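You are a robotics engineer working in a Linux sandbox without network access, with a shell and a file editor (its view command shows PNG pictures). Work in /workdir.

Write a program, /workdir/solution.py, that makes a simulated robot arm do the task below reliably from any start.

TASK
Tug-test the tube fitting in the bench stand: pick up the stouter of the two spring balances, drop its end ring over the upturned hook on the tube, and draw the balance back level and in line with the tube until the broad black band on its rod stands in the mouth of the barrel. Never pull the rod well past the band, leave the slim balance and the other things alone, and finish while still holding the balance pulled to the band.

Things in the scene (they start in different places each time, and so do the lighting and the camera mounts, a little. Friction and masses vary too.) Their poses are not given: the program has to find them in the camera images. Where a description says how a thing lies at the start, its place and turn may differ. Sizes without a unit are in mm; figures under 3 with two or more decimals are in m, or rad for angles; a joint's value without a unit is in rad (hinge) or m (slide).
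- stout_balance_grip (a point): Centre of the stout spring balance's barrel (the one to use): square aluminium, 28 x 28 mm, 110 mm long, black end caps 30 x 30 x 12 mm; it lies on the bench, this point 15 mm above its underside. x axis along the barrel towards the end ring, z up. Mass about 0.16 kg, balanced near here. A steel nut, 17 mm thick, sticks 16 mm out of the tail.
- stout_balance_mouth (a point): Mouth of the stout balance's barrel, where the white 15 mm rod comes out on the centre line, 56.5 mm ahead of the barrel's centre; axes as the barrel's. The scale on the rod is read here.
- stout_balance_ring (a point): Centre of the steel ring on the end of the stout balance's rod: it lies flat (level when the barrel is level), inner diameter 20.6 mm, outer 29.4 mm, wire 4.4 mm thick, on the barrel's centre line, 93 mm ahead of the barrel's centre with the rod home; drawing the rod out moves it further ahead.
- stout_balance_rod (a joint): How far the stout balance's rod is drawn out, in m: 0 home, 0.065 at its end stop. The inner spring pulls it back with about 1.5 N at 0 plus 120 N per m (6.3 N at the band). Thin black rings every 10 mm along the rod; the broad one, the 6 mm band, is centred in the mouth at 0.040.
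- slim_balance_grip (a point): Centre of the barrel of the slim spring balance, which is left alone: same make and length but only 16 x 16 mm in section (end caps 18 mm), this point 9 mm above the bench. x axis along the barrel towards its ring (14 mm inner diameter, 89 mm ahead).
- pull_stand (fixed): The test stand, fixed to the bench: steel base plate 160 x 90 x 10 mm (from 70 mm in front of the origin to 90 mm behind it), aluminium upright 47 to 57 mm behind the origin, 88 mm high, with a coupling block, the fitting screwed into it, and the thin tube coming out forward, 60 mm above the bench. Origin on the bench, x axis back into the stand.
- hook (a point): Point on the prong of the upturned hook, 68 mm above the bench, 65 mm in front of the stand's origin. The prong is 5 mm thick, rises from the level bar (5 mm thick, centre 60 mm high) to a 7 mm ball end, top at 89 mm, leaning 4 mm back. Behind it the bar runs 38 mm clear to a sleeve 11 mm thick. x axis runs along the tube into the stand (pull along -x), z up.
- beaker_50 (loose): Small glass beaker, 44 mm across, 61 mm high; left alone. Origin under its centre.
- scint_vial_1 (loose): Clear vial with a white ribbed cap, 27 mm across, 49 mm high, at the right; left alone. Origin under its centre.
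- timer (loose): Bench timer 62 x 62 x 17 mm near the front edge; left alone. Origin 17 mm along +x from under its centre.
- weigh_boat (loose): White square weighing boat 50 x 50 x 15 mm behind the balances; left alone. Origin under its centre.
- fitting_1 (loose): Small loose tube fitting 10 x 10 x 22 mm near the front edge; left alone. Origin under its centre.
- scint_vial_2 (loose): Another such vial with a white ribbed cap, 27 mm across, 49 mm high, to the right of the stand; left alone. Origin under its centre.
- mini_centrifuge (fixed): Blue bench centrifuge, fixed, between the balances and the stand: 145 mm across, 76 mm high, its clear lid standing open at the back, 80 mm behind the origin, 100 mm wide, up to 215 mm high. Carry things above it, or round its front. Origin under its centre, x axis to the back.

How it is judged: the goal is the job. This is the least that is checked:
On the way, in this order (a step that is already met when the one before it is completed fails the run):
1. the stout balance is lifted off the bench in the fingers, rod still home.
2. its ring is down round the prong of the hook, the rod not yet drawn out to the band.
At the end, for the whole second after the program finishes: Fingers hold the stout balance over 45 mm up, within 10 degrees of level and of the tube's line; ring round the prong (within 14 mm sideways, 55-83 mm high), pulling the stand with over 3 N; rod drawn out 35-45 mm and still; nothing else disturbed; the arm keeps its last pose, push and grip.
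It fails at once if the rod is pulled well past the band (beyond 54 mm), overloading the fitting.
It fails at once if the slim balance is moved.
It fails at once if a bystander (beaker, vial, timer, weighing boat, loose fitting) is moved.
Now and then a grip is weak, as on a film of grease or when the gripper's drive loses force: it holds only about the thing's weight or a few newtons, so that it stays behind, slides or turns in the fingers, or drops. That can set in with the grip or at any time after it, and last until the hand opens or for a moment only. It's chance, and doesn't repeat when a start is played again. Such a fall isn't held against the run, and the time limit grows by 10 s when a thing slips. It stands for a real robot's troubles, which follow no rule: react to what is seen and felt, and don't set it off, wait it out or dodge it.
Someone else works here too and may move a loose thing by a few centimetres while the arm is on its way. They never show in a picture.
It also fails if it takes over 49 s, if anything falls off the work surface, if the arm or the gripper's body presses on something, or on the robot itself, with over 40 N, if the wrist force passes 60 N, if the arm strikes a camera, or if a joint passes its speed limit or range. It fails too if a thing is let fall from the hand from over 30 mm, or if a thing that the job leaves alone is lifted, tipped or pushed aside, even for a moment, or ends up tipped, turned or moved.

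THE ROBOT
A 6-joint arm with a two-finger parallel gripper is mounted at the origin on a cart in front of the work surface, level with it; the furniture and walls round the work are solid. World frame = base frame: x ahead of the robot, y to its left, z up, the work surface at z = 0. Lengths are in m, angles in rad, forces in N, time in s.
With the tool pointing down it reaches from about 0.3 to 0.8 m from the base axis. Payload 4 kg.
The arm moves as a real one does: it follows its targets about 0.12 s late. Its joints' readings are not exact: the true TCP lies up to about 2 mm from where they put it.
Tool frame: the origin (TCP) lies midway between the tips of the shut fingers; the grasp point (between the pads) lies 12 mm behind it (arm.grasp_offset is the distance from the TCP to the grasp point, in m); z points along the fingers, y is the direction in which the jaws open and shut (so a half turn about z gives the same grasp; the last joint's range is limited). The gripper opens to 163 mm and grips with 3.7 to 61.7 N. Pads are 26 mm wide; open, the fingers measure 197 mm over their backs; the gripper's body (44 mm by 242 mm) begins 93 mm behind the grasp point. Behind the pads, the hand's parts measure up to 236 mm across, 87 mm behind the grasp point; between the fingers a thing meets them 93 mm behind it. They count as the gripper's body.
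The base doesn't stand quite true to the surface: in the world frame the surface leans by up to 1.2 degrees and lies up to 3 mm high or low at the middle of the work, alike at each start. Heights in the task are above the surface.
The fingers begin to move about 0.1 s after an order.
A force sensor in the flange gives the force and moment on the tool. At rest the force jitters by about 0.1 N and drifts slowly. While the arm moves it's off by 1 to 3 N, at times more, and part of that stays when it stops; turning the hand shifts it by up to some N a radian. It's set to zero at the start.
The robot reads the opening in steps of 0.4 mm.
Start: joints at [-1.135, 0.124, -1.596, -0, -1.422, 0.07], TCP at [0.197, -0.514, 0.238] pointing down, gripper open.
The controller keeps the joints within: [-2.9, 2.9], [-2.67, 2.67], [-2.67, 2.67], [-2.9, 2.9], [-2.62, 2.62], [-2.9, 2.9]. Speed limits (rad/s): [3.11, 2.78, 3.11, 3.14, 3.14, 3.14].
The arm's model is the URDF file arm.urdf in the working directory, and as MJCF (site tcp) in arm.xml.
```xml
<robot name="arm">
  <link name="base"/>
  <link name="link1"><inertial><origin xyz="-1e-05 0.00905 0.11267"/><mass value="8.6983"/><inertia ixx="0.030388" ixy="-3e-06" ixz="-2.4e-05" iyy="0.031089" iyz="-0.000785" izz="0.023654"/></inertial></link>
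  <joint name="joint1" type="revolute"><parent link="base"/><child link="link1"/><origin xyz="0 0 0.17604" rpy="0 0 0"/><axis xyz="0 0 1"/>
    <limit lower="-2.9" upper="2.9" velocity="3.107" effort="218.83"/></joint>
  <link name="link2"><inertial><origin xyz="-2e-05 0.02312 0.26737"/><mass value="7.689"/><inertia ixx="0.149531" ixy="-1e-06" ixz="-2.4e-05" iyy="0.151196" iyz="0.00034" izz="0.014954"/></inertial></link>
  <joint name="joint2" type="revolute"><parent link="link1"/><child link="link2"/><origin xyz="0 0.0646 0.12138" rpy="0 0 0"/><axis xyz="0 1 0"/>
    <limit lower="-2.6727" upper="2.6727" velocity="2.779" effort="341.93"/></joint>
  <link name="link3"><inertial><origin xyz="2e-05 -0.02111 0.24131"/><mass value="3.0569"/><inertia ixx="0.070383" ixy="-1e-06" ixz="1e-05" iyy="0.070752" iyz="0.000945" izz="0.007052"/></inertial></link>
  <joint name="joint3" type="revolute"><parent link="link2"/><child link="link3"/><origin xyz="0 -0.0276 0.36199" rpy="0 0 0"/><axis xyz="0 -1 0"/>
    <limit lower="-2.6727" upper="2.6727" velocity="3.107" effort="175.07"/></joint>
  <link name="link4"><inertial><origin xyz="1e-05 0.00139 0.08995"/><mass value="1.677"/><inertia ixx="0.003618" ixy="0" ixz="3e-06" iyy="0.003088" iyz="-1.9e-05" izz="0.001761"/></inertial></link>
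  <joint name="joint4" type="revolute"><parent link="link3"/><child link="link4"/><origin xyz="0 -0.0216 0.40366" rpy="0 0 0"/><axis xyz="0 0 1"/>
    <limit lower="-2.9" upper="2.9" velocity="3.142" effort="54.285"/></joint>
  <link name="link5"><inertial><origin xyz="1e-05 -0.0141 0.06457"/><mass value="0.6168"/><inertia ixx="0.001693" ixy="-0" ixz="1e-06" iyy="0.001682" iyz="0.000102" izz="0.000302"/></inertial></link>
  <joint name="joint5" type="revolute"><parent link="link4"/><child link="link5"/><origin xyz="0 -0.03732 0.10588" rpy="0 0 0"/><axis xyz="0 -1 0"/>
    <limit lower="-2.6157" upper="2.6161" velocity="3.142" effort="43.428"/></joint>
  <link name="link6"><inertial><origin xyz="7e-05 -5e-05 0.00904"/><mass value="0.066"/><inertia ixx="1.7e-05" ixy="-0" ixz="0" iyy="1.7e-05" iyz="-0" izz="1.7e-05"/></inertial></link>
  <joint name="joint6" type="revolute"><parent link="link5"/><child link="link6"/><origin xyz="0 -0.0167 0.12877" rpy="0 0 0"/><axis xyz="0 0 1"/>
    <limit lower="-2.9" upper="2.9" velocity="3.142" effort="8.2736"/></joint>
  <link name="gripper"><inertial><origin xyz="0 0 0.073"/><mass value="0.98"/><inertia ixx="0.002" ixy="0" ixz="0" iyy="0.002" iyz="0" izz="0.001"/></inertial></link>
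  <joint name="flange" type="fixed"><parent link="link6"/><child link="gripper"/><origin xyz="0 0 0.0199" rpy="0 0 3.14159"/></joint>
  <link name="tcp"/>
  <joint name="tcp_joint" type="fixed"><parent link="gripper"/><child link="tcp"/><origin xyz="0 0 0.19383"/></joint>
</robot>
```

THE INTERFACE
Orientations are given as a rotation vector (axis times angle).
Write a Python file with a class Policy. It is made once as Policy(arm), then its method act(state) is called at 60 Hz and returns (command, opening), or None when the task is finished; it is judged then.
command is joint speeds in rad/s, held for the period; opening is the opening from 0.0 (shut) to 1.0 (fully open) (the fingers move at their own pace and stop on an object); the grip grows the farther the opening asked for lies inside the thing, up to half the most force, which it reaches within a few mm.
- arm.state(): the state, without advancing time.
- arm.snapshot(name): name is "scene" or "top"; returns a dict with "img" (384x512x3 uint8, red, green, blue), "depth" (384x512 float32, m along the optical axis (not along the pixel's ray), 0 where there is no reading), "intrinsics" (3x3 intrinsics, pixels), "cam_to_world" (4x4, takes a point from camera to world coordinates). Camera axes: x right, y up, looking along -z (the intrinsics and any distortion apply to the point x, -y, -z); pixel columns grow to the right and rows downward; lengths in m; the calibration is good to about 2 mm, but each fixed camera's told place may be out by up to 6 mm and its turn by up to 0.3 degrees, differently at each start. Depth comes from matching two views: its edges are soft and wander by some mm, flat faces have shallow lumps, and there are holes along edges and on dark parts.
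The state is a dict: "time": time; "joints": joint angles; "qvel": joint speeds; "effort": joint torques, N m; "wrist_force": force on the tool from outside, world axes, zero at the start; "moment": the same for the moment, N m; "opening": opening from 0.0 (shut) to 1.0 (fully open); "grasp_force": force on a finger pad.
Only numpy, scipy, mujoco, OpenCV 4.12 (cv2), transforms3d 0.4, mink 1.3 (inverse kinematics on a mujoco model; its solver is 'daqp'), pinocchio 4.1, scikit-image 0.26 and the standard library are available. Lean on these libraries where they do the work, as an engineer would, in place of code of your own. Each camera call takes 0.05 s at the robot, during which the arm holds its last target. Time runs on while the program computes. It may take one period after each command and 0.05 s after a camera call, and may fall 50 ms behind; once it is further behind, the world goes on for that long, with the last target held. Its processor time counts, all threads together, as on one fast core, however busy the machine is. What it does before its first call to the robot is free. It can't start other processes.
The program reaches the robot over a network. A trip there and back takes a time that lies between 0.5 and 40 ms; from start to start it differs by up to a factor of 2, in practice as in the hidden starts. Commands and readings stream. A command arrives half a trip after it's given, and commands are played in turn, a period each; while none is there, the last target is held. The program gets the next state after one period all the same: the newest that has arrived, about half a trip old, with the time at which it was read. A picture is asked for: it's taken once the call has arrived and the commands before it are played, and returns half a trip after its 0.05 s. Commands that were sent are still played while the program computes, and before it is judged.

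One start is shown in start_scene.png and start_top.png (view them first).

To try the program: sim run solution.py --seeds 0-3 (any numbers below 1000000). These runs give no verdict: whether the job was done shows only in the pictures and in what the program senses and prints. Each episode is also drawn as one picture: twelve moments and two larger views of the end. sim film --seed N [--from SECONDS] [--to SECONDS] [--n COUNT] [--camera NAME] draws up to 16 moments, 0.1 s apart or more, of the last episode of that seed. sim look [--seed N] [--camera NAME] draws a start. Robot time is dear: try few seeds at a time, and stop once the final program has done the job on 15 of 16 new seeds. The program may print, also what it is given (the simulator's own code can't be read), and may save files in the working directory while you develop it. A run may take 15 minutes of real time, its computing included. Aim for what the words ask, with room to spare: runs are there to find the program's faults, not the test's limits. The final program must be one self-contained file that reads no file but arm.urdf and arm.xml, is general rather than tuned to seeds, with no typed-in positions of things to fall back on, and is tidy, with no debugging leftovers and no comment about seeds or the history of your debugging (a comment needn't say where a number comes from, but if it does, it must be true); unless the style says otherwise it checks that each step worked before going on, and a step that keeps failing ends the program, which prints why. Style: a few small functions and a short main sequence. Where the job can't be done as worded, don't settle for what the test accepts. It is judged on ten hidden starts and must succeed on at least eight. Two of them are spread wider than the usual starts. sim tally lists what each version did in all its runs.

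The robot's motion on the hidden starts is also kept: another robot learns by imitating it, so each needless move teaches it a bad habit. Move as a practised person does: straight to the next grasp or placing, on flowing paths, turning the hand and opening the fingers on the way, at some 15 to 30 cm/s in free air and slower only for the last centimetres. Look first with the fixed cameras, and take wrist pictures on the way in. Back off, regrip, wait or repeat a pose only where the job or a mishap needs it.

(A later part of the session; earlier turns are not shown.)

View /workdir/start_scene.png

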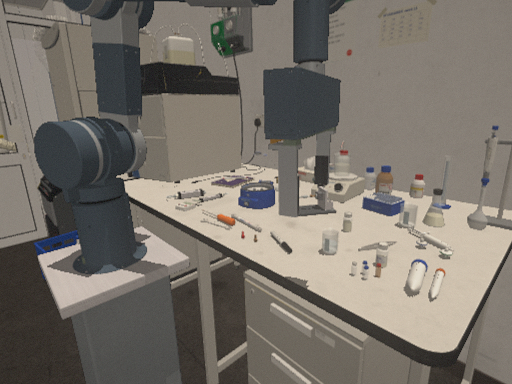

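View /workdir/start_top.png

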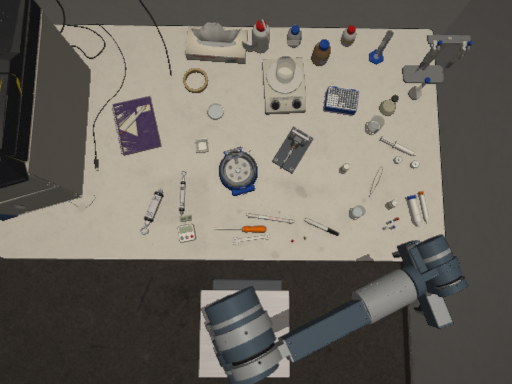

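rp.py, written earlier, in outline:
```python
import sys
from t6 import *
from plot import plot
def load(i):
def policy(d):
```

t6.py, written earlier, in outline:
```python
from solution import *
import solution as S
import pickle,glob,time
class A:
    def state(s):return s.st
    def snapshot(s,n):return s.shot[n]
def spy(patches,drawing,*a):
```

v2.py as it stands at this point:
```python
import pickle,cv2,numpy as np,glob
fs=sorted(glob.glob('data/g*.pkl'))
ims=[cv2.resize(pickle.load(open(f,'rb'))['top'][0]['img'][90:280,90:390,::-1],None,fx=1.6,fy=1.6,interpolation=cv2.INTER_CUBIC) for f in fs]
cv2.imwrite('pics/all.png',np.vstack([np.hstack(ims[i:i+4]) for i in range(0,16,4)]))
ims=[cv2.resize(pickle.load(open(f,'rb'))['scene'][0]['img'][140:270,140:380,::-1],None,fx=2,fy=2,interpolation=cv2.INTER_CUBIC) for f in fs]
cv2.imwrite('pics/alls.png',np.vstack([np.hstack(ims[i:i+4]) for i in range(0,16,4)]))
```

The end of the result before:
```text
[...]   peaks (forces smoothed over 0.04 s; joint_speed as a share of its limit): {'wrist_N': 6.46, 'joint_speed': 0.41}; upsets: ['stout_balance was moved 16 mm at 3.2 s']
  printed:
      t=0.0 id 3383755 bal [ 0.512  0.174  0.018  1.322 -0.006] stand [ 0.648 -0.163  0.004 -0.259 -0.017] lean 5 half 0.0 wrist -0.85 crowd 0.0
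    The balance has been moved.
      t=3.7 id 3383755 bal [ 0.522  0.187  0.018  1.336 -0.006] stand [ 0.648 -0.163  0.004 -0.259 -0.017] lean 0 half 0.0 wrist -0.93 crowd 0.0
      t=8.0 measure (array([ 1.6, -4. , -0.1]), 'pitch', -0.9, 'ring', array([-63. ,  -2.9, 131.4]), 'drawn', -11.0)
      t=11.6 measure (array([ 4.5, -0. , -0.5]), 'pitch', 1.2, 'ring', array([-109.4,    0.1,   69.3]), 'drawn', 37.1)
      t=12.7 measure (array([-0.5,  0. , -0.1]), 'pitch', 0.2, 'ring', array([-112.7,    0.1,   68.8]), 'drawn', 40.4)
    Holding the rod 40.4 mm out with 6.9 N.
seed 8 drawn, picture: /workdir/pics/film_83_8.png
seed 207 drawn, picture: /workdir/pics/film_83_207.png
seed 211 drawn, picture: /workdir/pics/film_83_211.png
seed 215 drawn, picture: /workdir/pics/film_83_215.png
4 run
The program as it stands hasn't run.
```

```bash
cd /workdir && sim tally | tail -3; python rp.py 3383537; sim film --seed 215 --from 9 --to 20 --n 12 --camera top
```

View /workdir/pics/o.png

View /workdir/pics/p3383537.png

```text
version 23, dev.py: 2 runs, on seeds 207,211; peak wrist force 7 N, highest fall 0 mm, largest shift of a thing to be left alone 0 mm
version 24, dev.py: 4 runs, on seeds 8,207,211,215; peak wrist force 28 N, highest fall 24 mm, largest shift of a thing to be left alone 36 mm
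The program as it stands hasn't run.
9.3167 (array([-4.71 ,  5.685, -0.039]), np.float64(0.10674778582575689), array([-66.966,   8.682, 114.08 ]), np.float64(-0.005336217344097241))
    cost [(205, 471), (33, 47)]
11.175 (array([ 1.854,  2.284, -1.393]), np.float64(0.4903489223247074), array([-59.765,   1.65 , 111.768]), np.float64(-0.012535828904698954))
    cost [(182, 479), (31, 43)]
12.9167 (array([ 6.5  ,  7.709, -3.179]), np.float64(-0.9841561187970624), array([-55.037,   7.675, 112.216]), np.float64(-0.01728326588053372))
    cost [(173, 487), (36, 39)]
16.0667 (array([-0.435,  0.   , -1.572]), np.float64(1.0598187859158084), array([-102.66 ,   -0.053,   67.995]), np.float64(0.030344208669113887))
    cost [(320, 700), (53, 45)]
17.0667 (array([0.051, 0.   , 0.027]), np.float64(0.015147479055852817), array([-103.217,   -0.116,   68.025]), np.float64(0.03090168673581073))
    cost [(309, 702), (43, 35)]
18.075 (array([-0.232,  0.   ,  0.079]), np.float64(0.04345795242476671), array([-104.029,    0.065,   68.093]), np.float64(0.03171223172572654))
    cost [(316, 702), (60, 52)]
34.675 (array([-9.09 , 14.216,  3.515]), np.float64(5.5331134936135795), array([-70.002,  14.581, 111.54 ]), np.float64(-0.002688623437059154))
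    cost [(158, 267), (46, 69)]
37.8333 (array([-0.871, -0.   ,  0.429]), np.float64(-0.5882571770990231), array([-98.76 ,  -0.314,  73.171]), np.float64(0.026453741920046597))
    cost [(516, 676), (62, 142)]
picture: /workdir/pics/part_21_215.png
```

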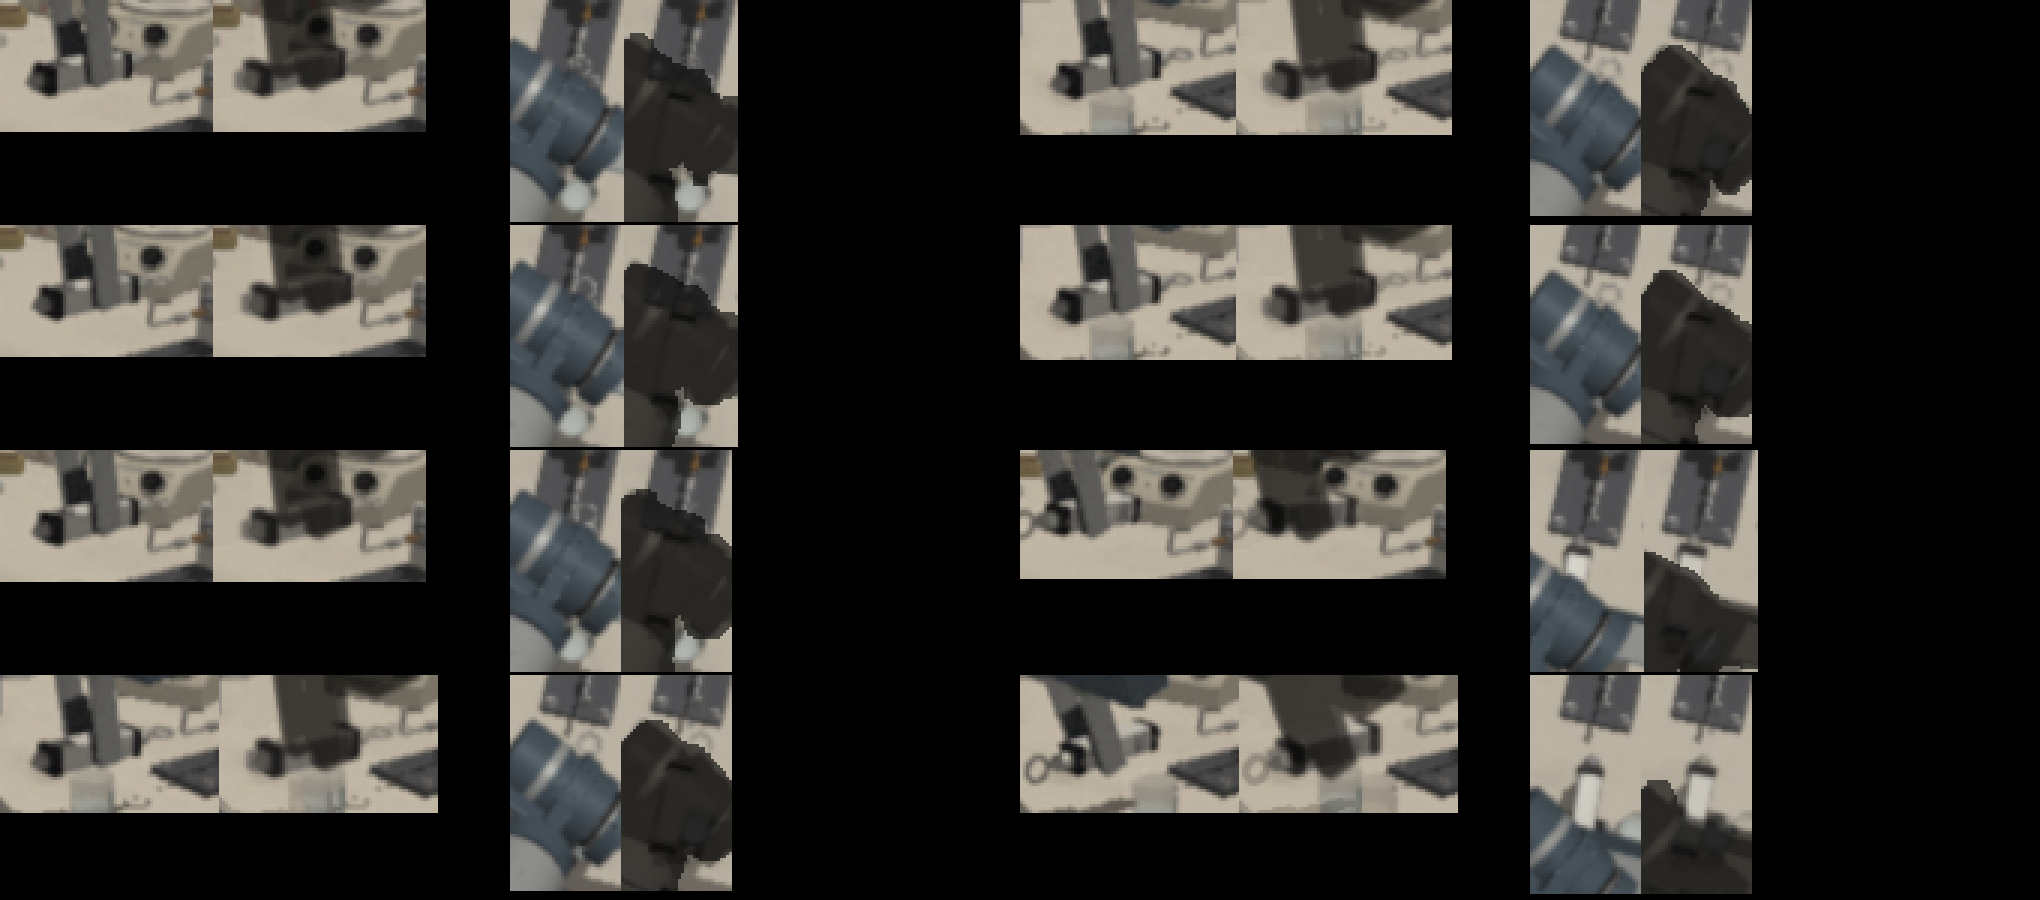

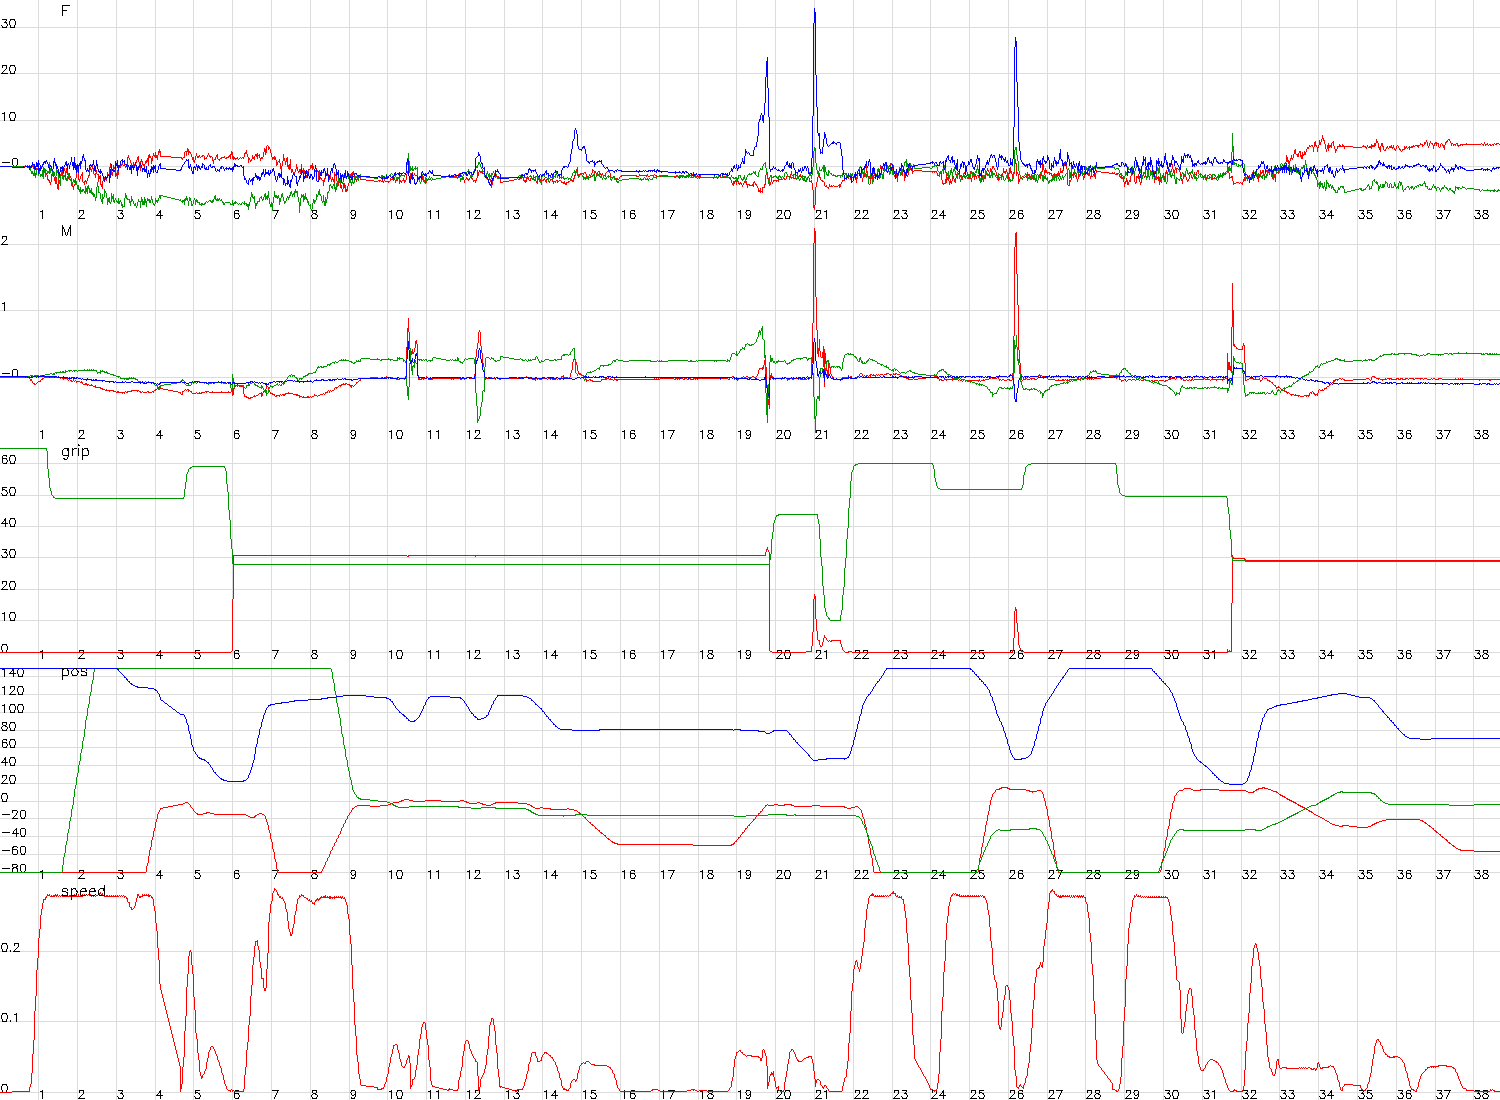

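```bash
cd /workdir && grep -c geom arm.xml; cat > t20.py <<'E'
from rp import *
import re,os
for f in sorted(glob.glob('data/r*.pkl'),key=os.path.getmtime)[-43:]:
    i=int(re.findall(r'\d+',f)[0]);d=load(i);sh=d['shots']
    if not d['meas'] or 'hand' not in d['meas'][0]:continue
    m=d['meas'][0]
    if m['r'] is None:continue
    v=View([s for n,s,_ in sh[m['k']:m['k']+2] if n=='top'][0]);hand=m['hand']
    xs=np.arange(0.105,-0.07,-.002);P=place(m['r'],np.c_[xs,0*xs,0*xs]);px=np.rint(v.project(P)).astype(int)
    dep=v.depth;near=cv2.dilate(np.uint8((dep>0)&(dep<(v.eye-P.mean(0))@v.R[:,2]-.15)),np.ones((5,5)))
    h=near[px[:,1],px[:,0]]>0;k=h.argmax() if h.any() else len(h)-1
    def clr(p):
        u=v.eye-p;u/=np.linalg.norm(u);return np.linalg.norm(np.cross(place(hand,(0,0,.33))-p,u))
    print(i,d['stand'][[0,1,3]],'lean',round(np.degrees(hand[4])),'hidden from',round(xs[k]*1000),'clearance there',round(clr(P[k])*1000),'at cap',round(1000*clr(place(m['r'],(.049,0,0)))),'ring',round(1000*clr(place(m['r'],(.093,0,0)))))
print(v.eye)
E
python t20.py; ls looks | wc -l
```

```bash
cd /workdir && sim look --seed 400 --camera top; python -c "
import cv2;print(cv2.imread('looks/215.png').shape)"; ls looks | head -80 | tr '\n' ' '
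```

```text
0
727895 [ 0.632 -0.209 -0.508] lean -16 hidden from 11 clearance there 41 at cap 70 ring 104
727998 [ 0.578 -0.223 -0.36 ] lean -16 hidden from 7 clearance there 54 at cap 87 ring 122
727997 [ 0.693 -0.17  -0.612] lean -16 hidden from -5 clearance there 53 at cap 89 ring 120
727961 [ 0.57  -0.195 -0.606] lean -15 hidden from 19 clearance there 60 at cap 83 ring 118
939923 [ 0.679 -0.16  -0.614] lean -16 hidden from 11 clearance there 48 at cap 74 ring 107
939895 [ 0.567 -0.219 -0.36 ] lean -16 hidden from 21 clearance there 60 at cap 82 ring 117
940052 [ 0.57  -0.195 -0.605] lean -15 hidden from 3 clearance there 46 at cap 82 ring 117
993743 [ 0.632 -0.175 -0.46 ] lean -16 hidden from 17 clearance there 53 at cap 78 ring 111
993803 [ 0.619 -0.226 -0.535] lean -16 hidden from 1 clearance there 40 at cap 78 ring 112
993771 [ 0.648 -0.163 -0.259] lean -15 hidden from 1 clearance there 38 at cap 77 ring 112
993779 [ 0.688 -0.219 -0.265] lean -16 hidden from 19 clearance there 45 at cap 68 ring 101
1018440 [ 0.633 -0.31  -0.573] lean -16 hidden from 33 clearance there 43 at cap 55 ring 89
1023009 [ 0.623 -0.229 -0.564] lean -16 hidden from 19 clearance there 43 at cap 66 ring 101
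1021076 [ 0.589 -0.334 -0.634] lean -16 hidden from 47 clearance there 48 at cap 49 ring 83
1275353 [ 0.632 -0.209 -0.508] lean -16 hidden from 11 clearance there 41 at cap 70 ring 104
1303341 [ 0.632 -0.175 -0.46 ] lean -16 hidden from 19 clearance there 55 at cap 78 ring 112
1350579 [ 0.632 -0.175 -0.46 ] lean -16 hidden from 23 clearance there 58 at cap 78 ring 111
1399755 [ 0.633 -0.31  -0.573] lean -16 hidden from 37 clearance there 46 at cap 55 ring 89
1441085 [ 0.632 -0.209 -0.508] lean -16 hidden from 15 clearance there 44 at cap 70 ring 104
1804711 [ 0.687 -0.241 -0.475] lean -16 hidden from 33 clearance there 41 at cap 53 ring 87
1804758 [ 0.595 -0.332 -0.471] lean -16 hidden from 25 clearance there 46 at cap 64 ring 98
1815072 [ 0.632 -0.24  -0.559] lean -16 hidden from 23 clearance there 51 at cap 71 ring 104
1804839 [ 0.667 -0.285 -0.204] lean -16 hidden from 47 clearance there 65 at cap 66 ring 99
1833921 [ 0.723 -0.215 -0.362] lean -16 hidden from 19 clearance there 38 at cap 61 ring 95
1838354 [ 0.719 -0.238 -0.351] lean -16 hidden from 21 clearance there 34 at cap 56 ring 90
1840851 [ 0.603 -0.247 -0.549] lean -16 hidden from 23 clearance there 47 at cap 67 ring 102
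2020905 [ 0.692 -0.272 -0.409] lean -16 hidden from 39 clearance there 36 at cap 44 ring 78
2060728 [ 0.672 -0.243 -0.587] lean -16 hidden from 23 clearance there 42 at cap 60 ring 92
2105695 [ 0.591 -0.358 -0.323] lean -16 hidden from 45 clearance there 69 at cap 72 ring 104
2167289 [ 0.664 -0.195 -0.643] lean -16 hidden from 21 clearance there 47 at cap 67 ring 100
2199530 [ 0.601 -0.216 -0.301] lean -16 hidden from 21 clearance there 40 at cap 62 ring 96
2264741 [ 0.664 -0.195 -0.643] lean -16 hidden from 11 clearance there 40 at cap 67 ring 100
2352383 [ 0.61  -0.241 -0.289] lean -16 hidden from 15 clearance there 51 at cap 77 ring 112
2440892 [ 0.679 -0.16  -0.614] lean -16 hidden from 19 clearance there 52 at cap 72 ring 104
2862952 [ 0.583 -0.148 -0.352] lean -16 hidden from 11 clearance there 53 at cap 83 ring 117
2862943 [ 0.667 -0.146 -0.327] lean -16 hidden from 21 clearance there 43 at cap 65 ring 99
3383530 [ 0.583 -0.148 -0.352] lean -16 hidden from -19 clearance there 56 at cap 109 ring 143
3383552 [ 0.667 -0.146 -0.327] lean -16 hidden from 21 clearance there 45 at cap 67 ring 101
3383755 [ 0.648 -0.163 -0.259] lean -11 hidden from 53 clearance there 45 at cap 42 ring 77
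3383537 [ 0.651 -0.349 -0.227] lean -11 hidden from 89 clearance there 76 at cap 53 ring 78
[ 0.205 -0.046  1.774]
49
```

```text
picture: /workdir/pics/look_53.png
(384, 512, 3)
100.png 101.png 102.png 103.png 104.png 105.png 106.png 107.png 108.png 109.png 110.png 111.png 112.png 113.png 114.png 115.png 116.png 117.png 118.png 119.png 120.png 121.png 122.png 123.png 124.png 125.png 126.png 127.png 128.png 129.png 130.png 131.png 132.png 133.png 134.png 135.png 136.png 137.png 138.png 139.png 140.png 141.png 142.png 143.png 144.png 145.png 146.png 147.png 215.png
```

```bash
cd /workdir && python - <<'E'
s=open('t20.py').read()
s=s.replace("    print(i,","""    def ah(p):
        w=place(hand,(0,0,.33));q=p+(v.eye-p)*(w[2]-p[2])/(v.eye[2]-p[2]);return np.round(local(np.r_[w,hand[3],0],q)[:2]*1000)
    if i>990000:print(i,round(xs[k]*1000),ah(P[k]),ah(place(m['r'],(.049,0,0))))
    continue
    print(i,""")
open('t21.py','w').write(s)
E
python t21.py
for s in $(seq 400 447); do f=$(sim look --seed $s --camera top | sed 's/picture: //'); cp $f looks/$s.png; done
cat > t22.py <<'E'
from t6 import *
d=pickle.load(open(sorted(glob.glob('data/g*.pkl'))[0],'rb'))['top'][0];o=[]
for f in sorted(glob.glob('looks/*.png')):
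    img=cv2.imread(f)[...,::-1].copy();v=View(dict(d,img=img,depth=d['depth']*0))
    xs,ys=(np.arange(lo-REACH*CELL,hi+REACH*CELL,CELL) for lo,hi in ((.5,.8),(-.45,-.1)))
    g,r=v.plan(xs,ys,.015);sc=[correlate(g,p[0],m) for _,p,m in STAND_VIEWS];b=np.max(sc,0);i,j=np.unravel_index(b.argmax(),b.shape)
    x,y,yaw=xs[i+REACH],ys[j+REACH],STAND_VIEWS[np.argmax(sc,0)[i,j]][0]
    patch=Patch(v,place(on_bench(x,y,yaw),np.vstack([p[0] for p in STAND])),margin=9)
    for rounds in (3,4):
        (x,y,yaw),_=fit([patch],lambda p:(STAND,on_bench(*p)),[(x+e*np.cos(yaw),y+e*np.sin(yaw),yaw) for e in np.linspace(-.024,.024,17)],(.0015,.0015,.025),rounds)
    st=on_bench(x,y,yaw);A_,B=np.meshgrid(np.arange(-.02,-.32,-.002),np.arange(.11,-.11,-.002),indexing='ij')
    im=cv2.remap(img,v.project(place(st,np.dstack([A_,B,0*A_+.055]))).astype('f4'),None,cv2.INTER_CUBIC)
    cv2.rectangle(im,(55-16,55),(55+16,100),(255,0,0),1);cv2.line(im,(55,100),(55,128),(255,0,0),1);cv2.putText(im,f[6:9],(2,12),0,.4,(0,0,255))
    o.append(im)
o=o[:96]
cv2.imwrite('pics/o.png',np.vstack([np.hstack(o[i:i+16]) for i in range(0,96,16)])[...,::-1])
E
python t22.py
```

View /workdir/pics/o.png

```text
993743 17 [ 51. -19.] [ 77. -19.]
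993803 1 [40. -5.] [79. -5.]
993771 1 [39. -3.] [79. -3.]
993779 19 [44. 11.] [69. 11.]
1018440 33 [44.  2.] [57.  2.]
1023009 19 [ 42. -12.] [ 67. -12.]
1021076 47 [49. -5.] [50. -5.]
1275353 11 [ 40. -12.] [ 70. -12.]
1303341 19 [ 53. -19.] [ 77. -19.]
1350579 23 [ 56. -18.] [ 77. -18.]
1399755 37 [47.  2.] [57.  2.]
1441085 15 [ 43. -13.] [ 70. -13.]
1804711 33 [42. -3.] [55. -3.]
1804758 25 [44. 13.] [64. 13.]
1815072 23 [ 49. -17.] [ 70. -17.]
1804839 47 [60. 26.] [62. 26.]
1833921 19 [39.  1.] [63.  1.]
1838354 21 [35.  3.] [58.  3.]
1840851 23 [47.  2.] [69.  2.]
2020905 39 [38. -2.] [46. -2.]
2060728 23 [ 34. -26.] [ 55. -26.]
2105695 45 [63. 30.] [66. 30.]
2167289 21 [ 41. -23.] [ 63. -23.]
2199530 21 [40.  1.] [63.  1.]
2264741 11 [ 33. -24.] [ 63. -23.]
2352383 15 [51.  6.] [79.  6.]
2440892 19 [ 43. -30.] [ 67. -30.]
2862952 11 [ 52. -14.] [ 83. -14.]
2862943 21 [ 42. -12.] [ 65. -12.]
3383530 -19 [ 54. -14.] [109. -14.]
3383552 21 [45. -8.] [68. -8.]
3383755 53 [46. -1.] [43. -1.]
3383537 89 [63. 43.] [31. 43.]
[ 0.205 -0.046  1.774]
```

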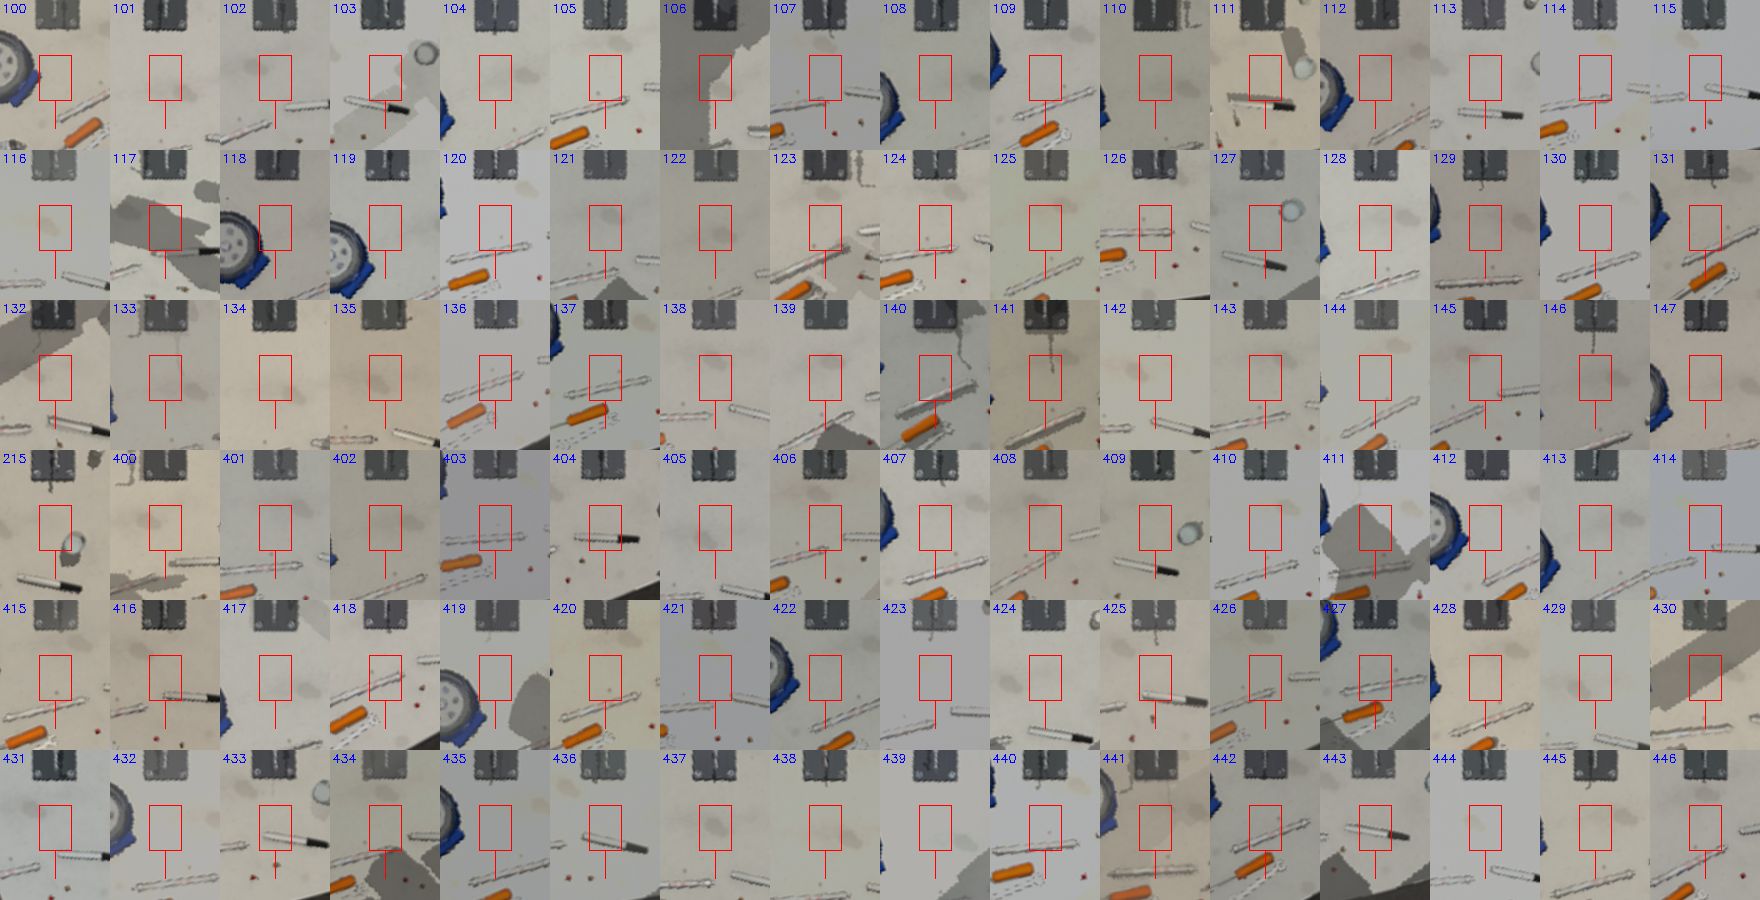

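```bash
cd /workdir && cat > t23.py <<'E'
from t6 import *
o=[]
for k,f in enumerate(sorted(glob.glob('data/g*.pkl'))[8:]):
    v=View(pickle.load(open(f,'rb'))['top'][0])
    xs=np.arange(.33,.73,CELL)[:100];ys=np.arange(-.58,-.18,CELL)[:100]
    g,r=v.plan(xs,ys,.055)
    o.append(np.hstack([a[::-1,::-1] for a in (g*180,r*80*3+20)]))
cv2.imwrite('pics/o.png',cv2.resize(np.clip(np.vstack([np.hstack(o[i:i+3]) for i in range(0,12,3)]),0,255).astype('u1'),None,fx=3,fy=3,interpolation=cv2.INTER_NEAREST))
E
python t23.py
```

View /workdir/pics/o.png

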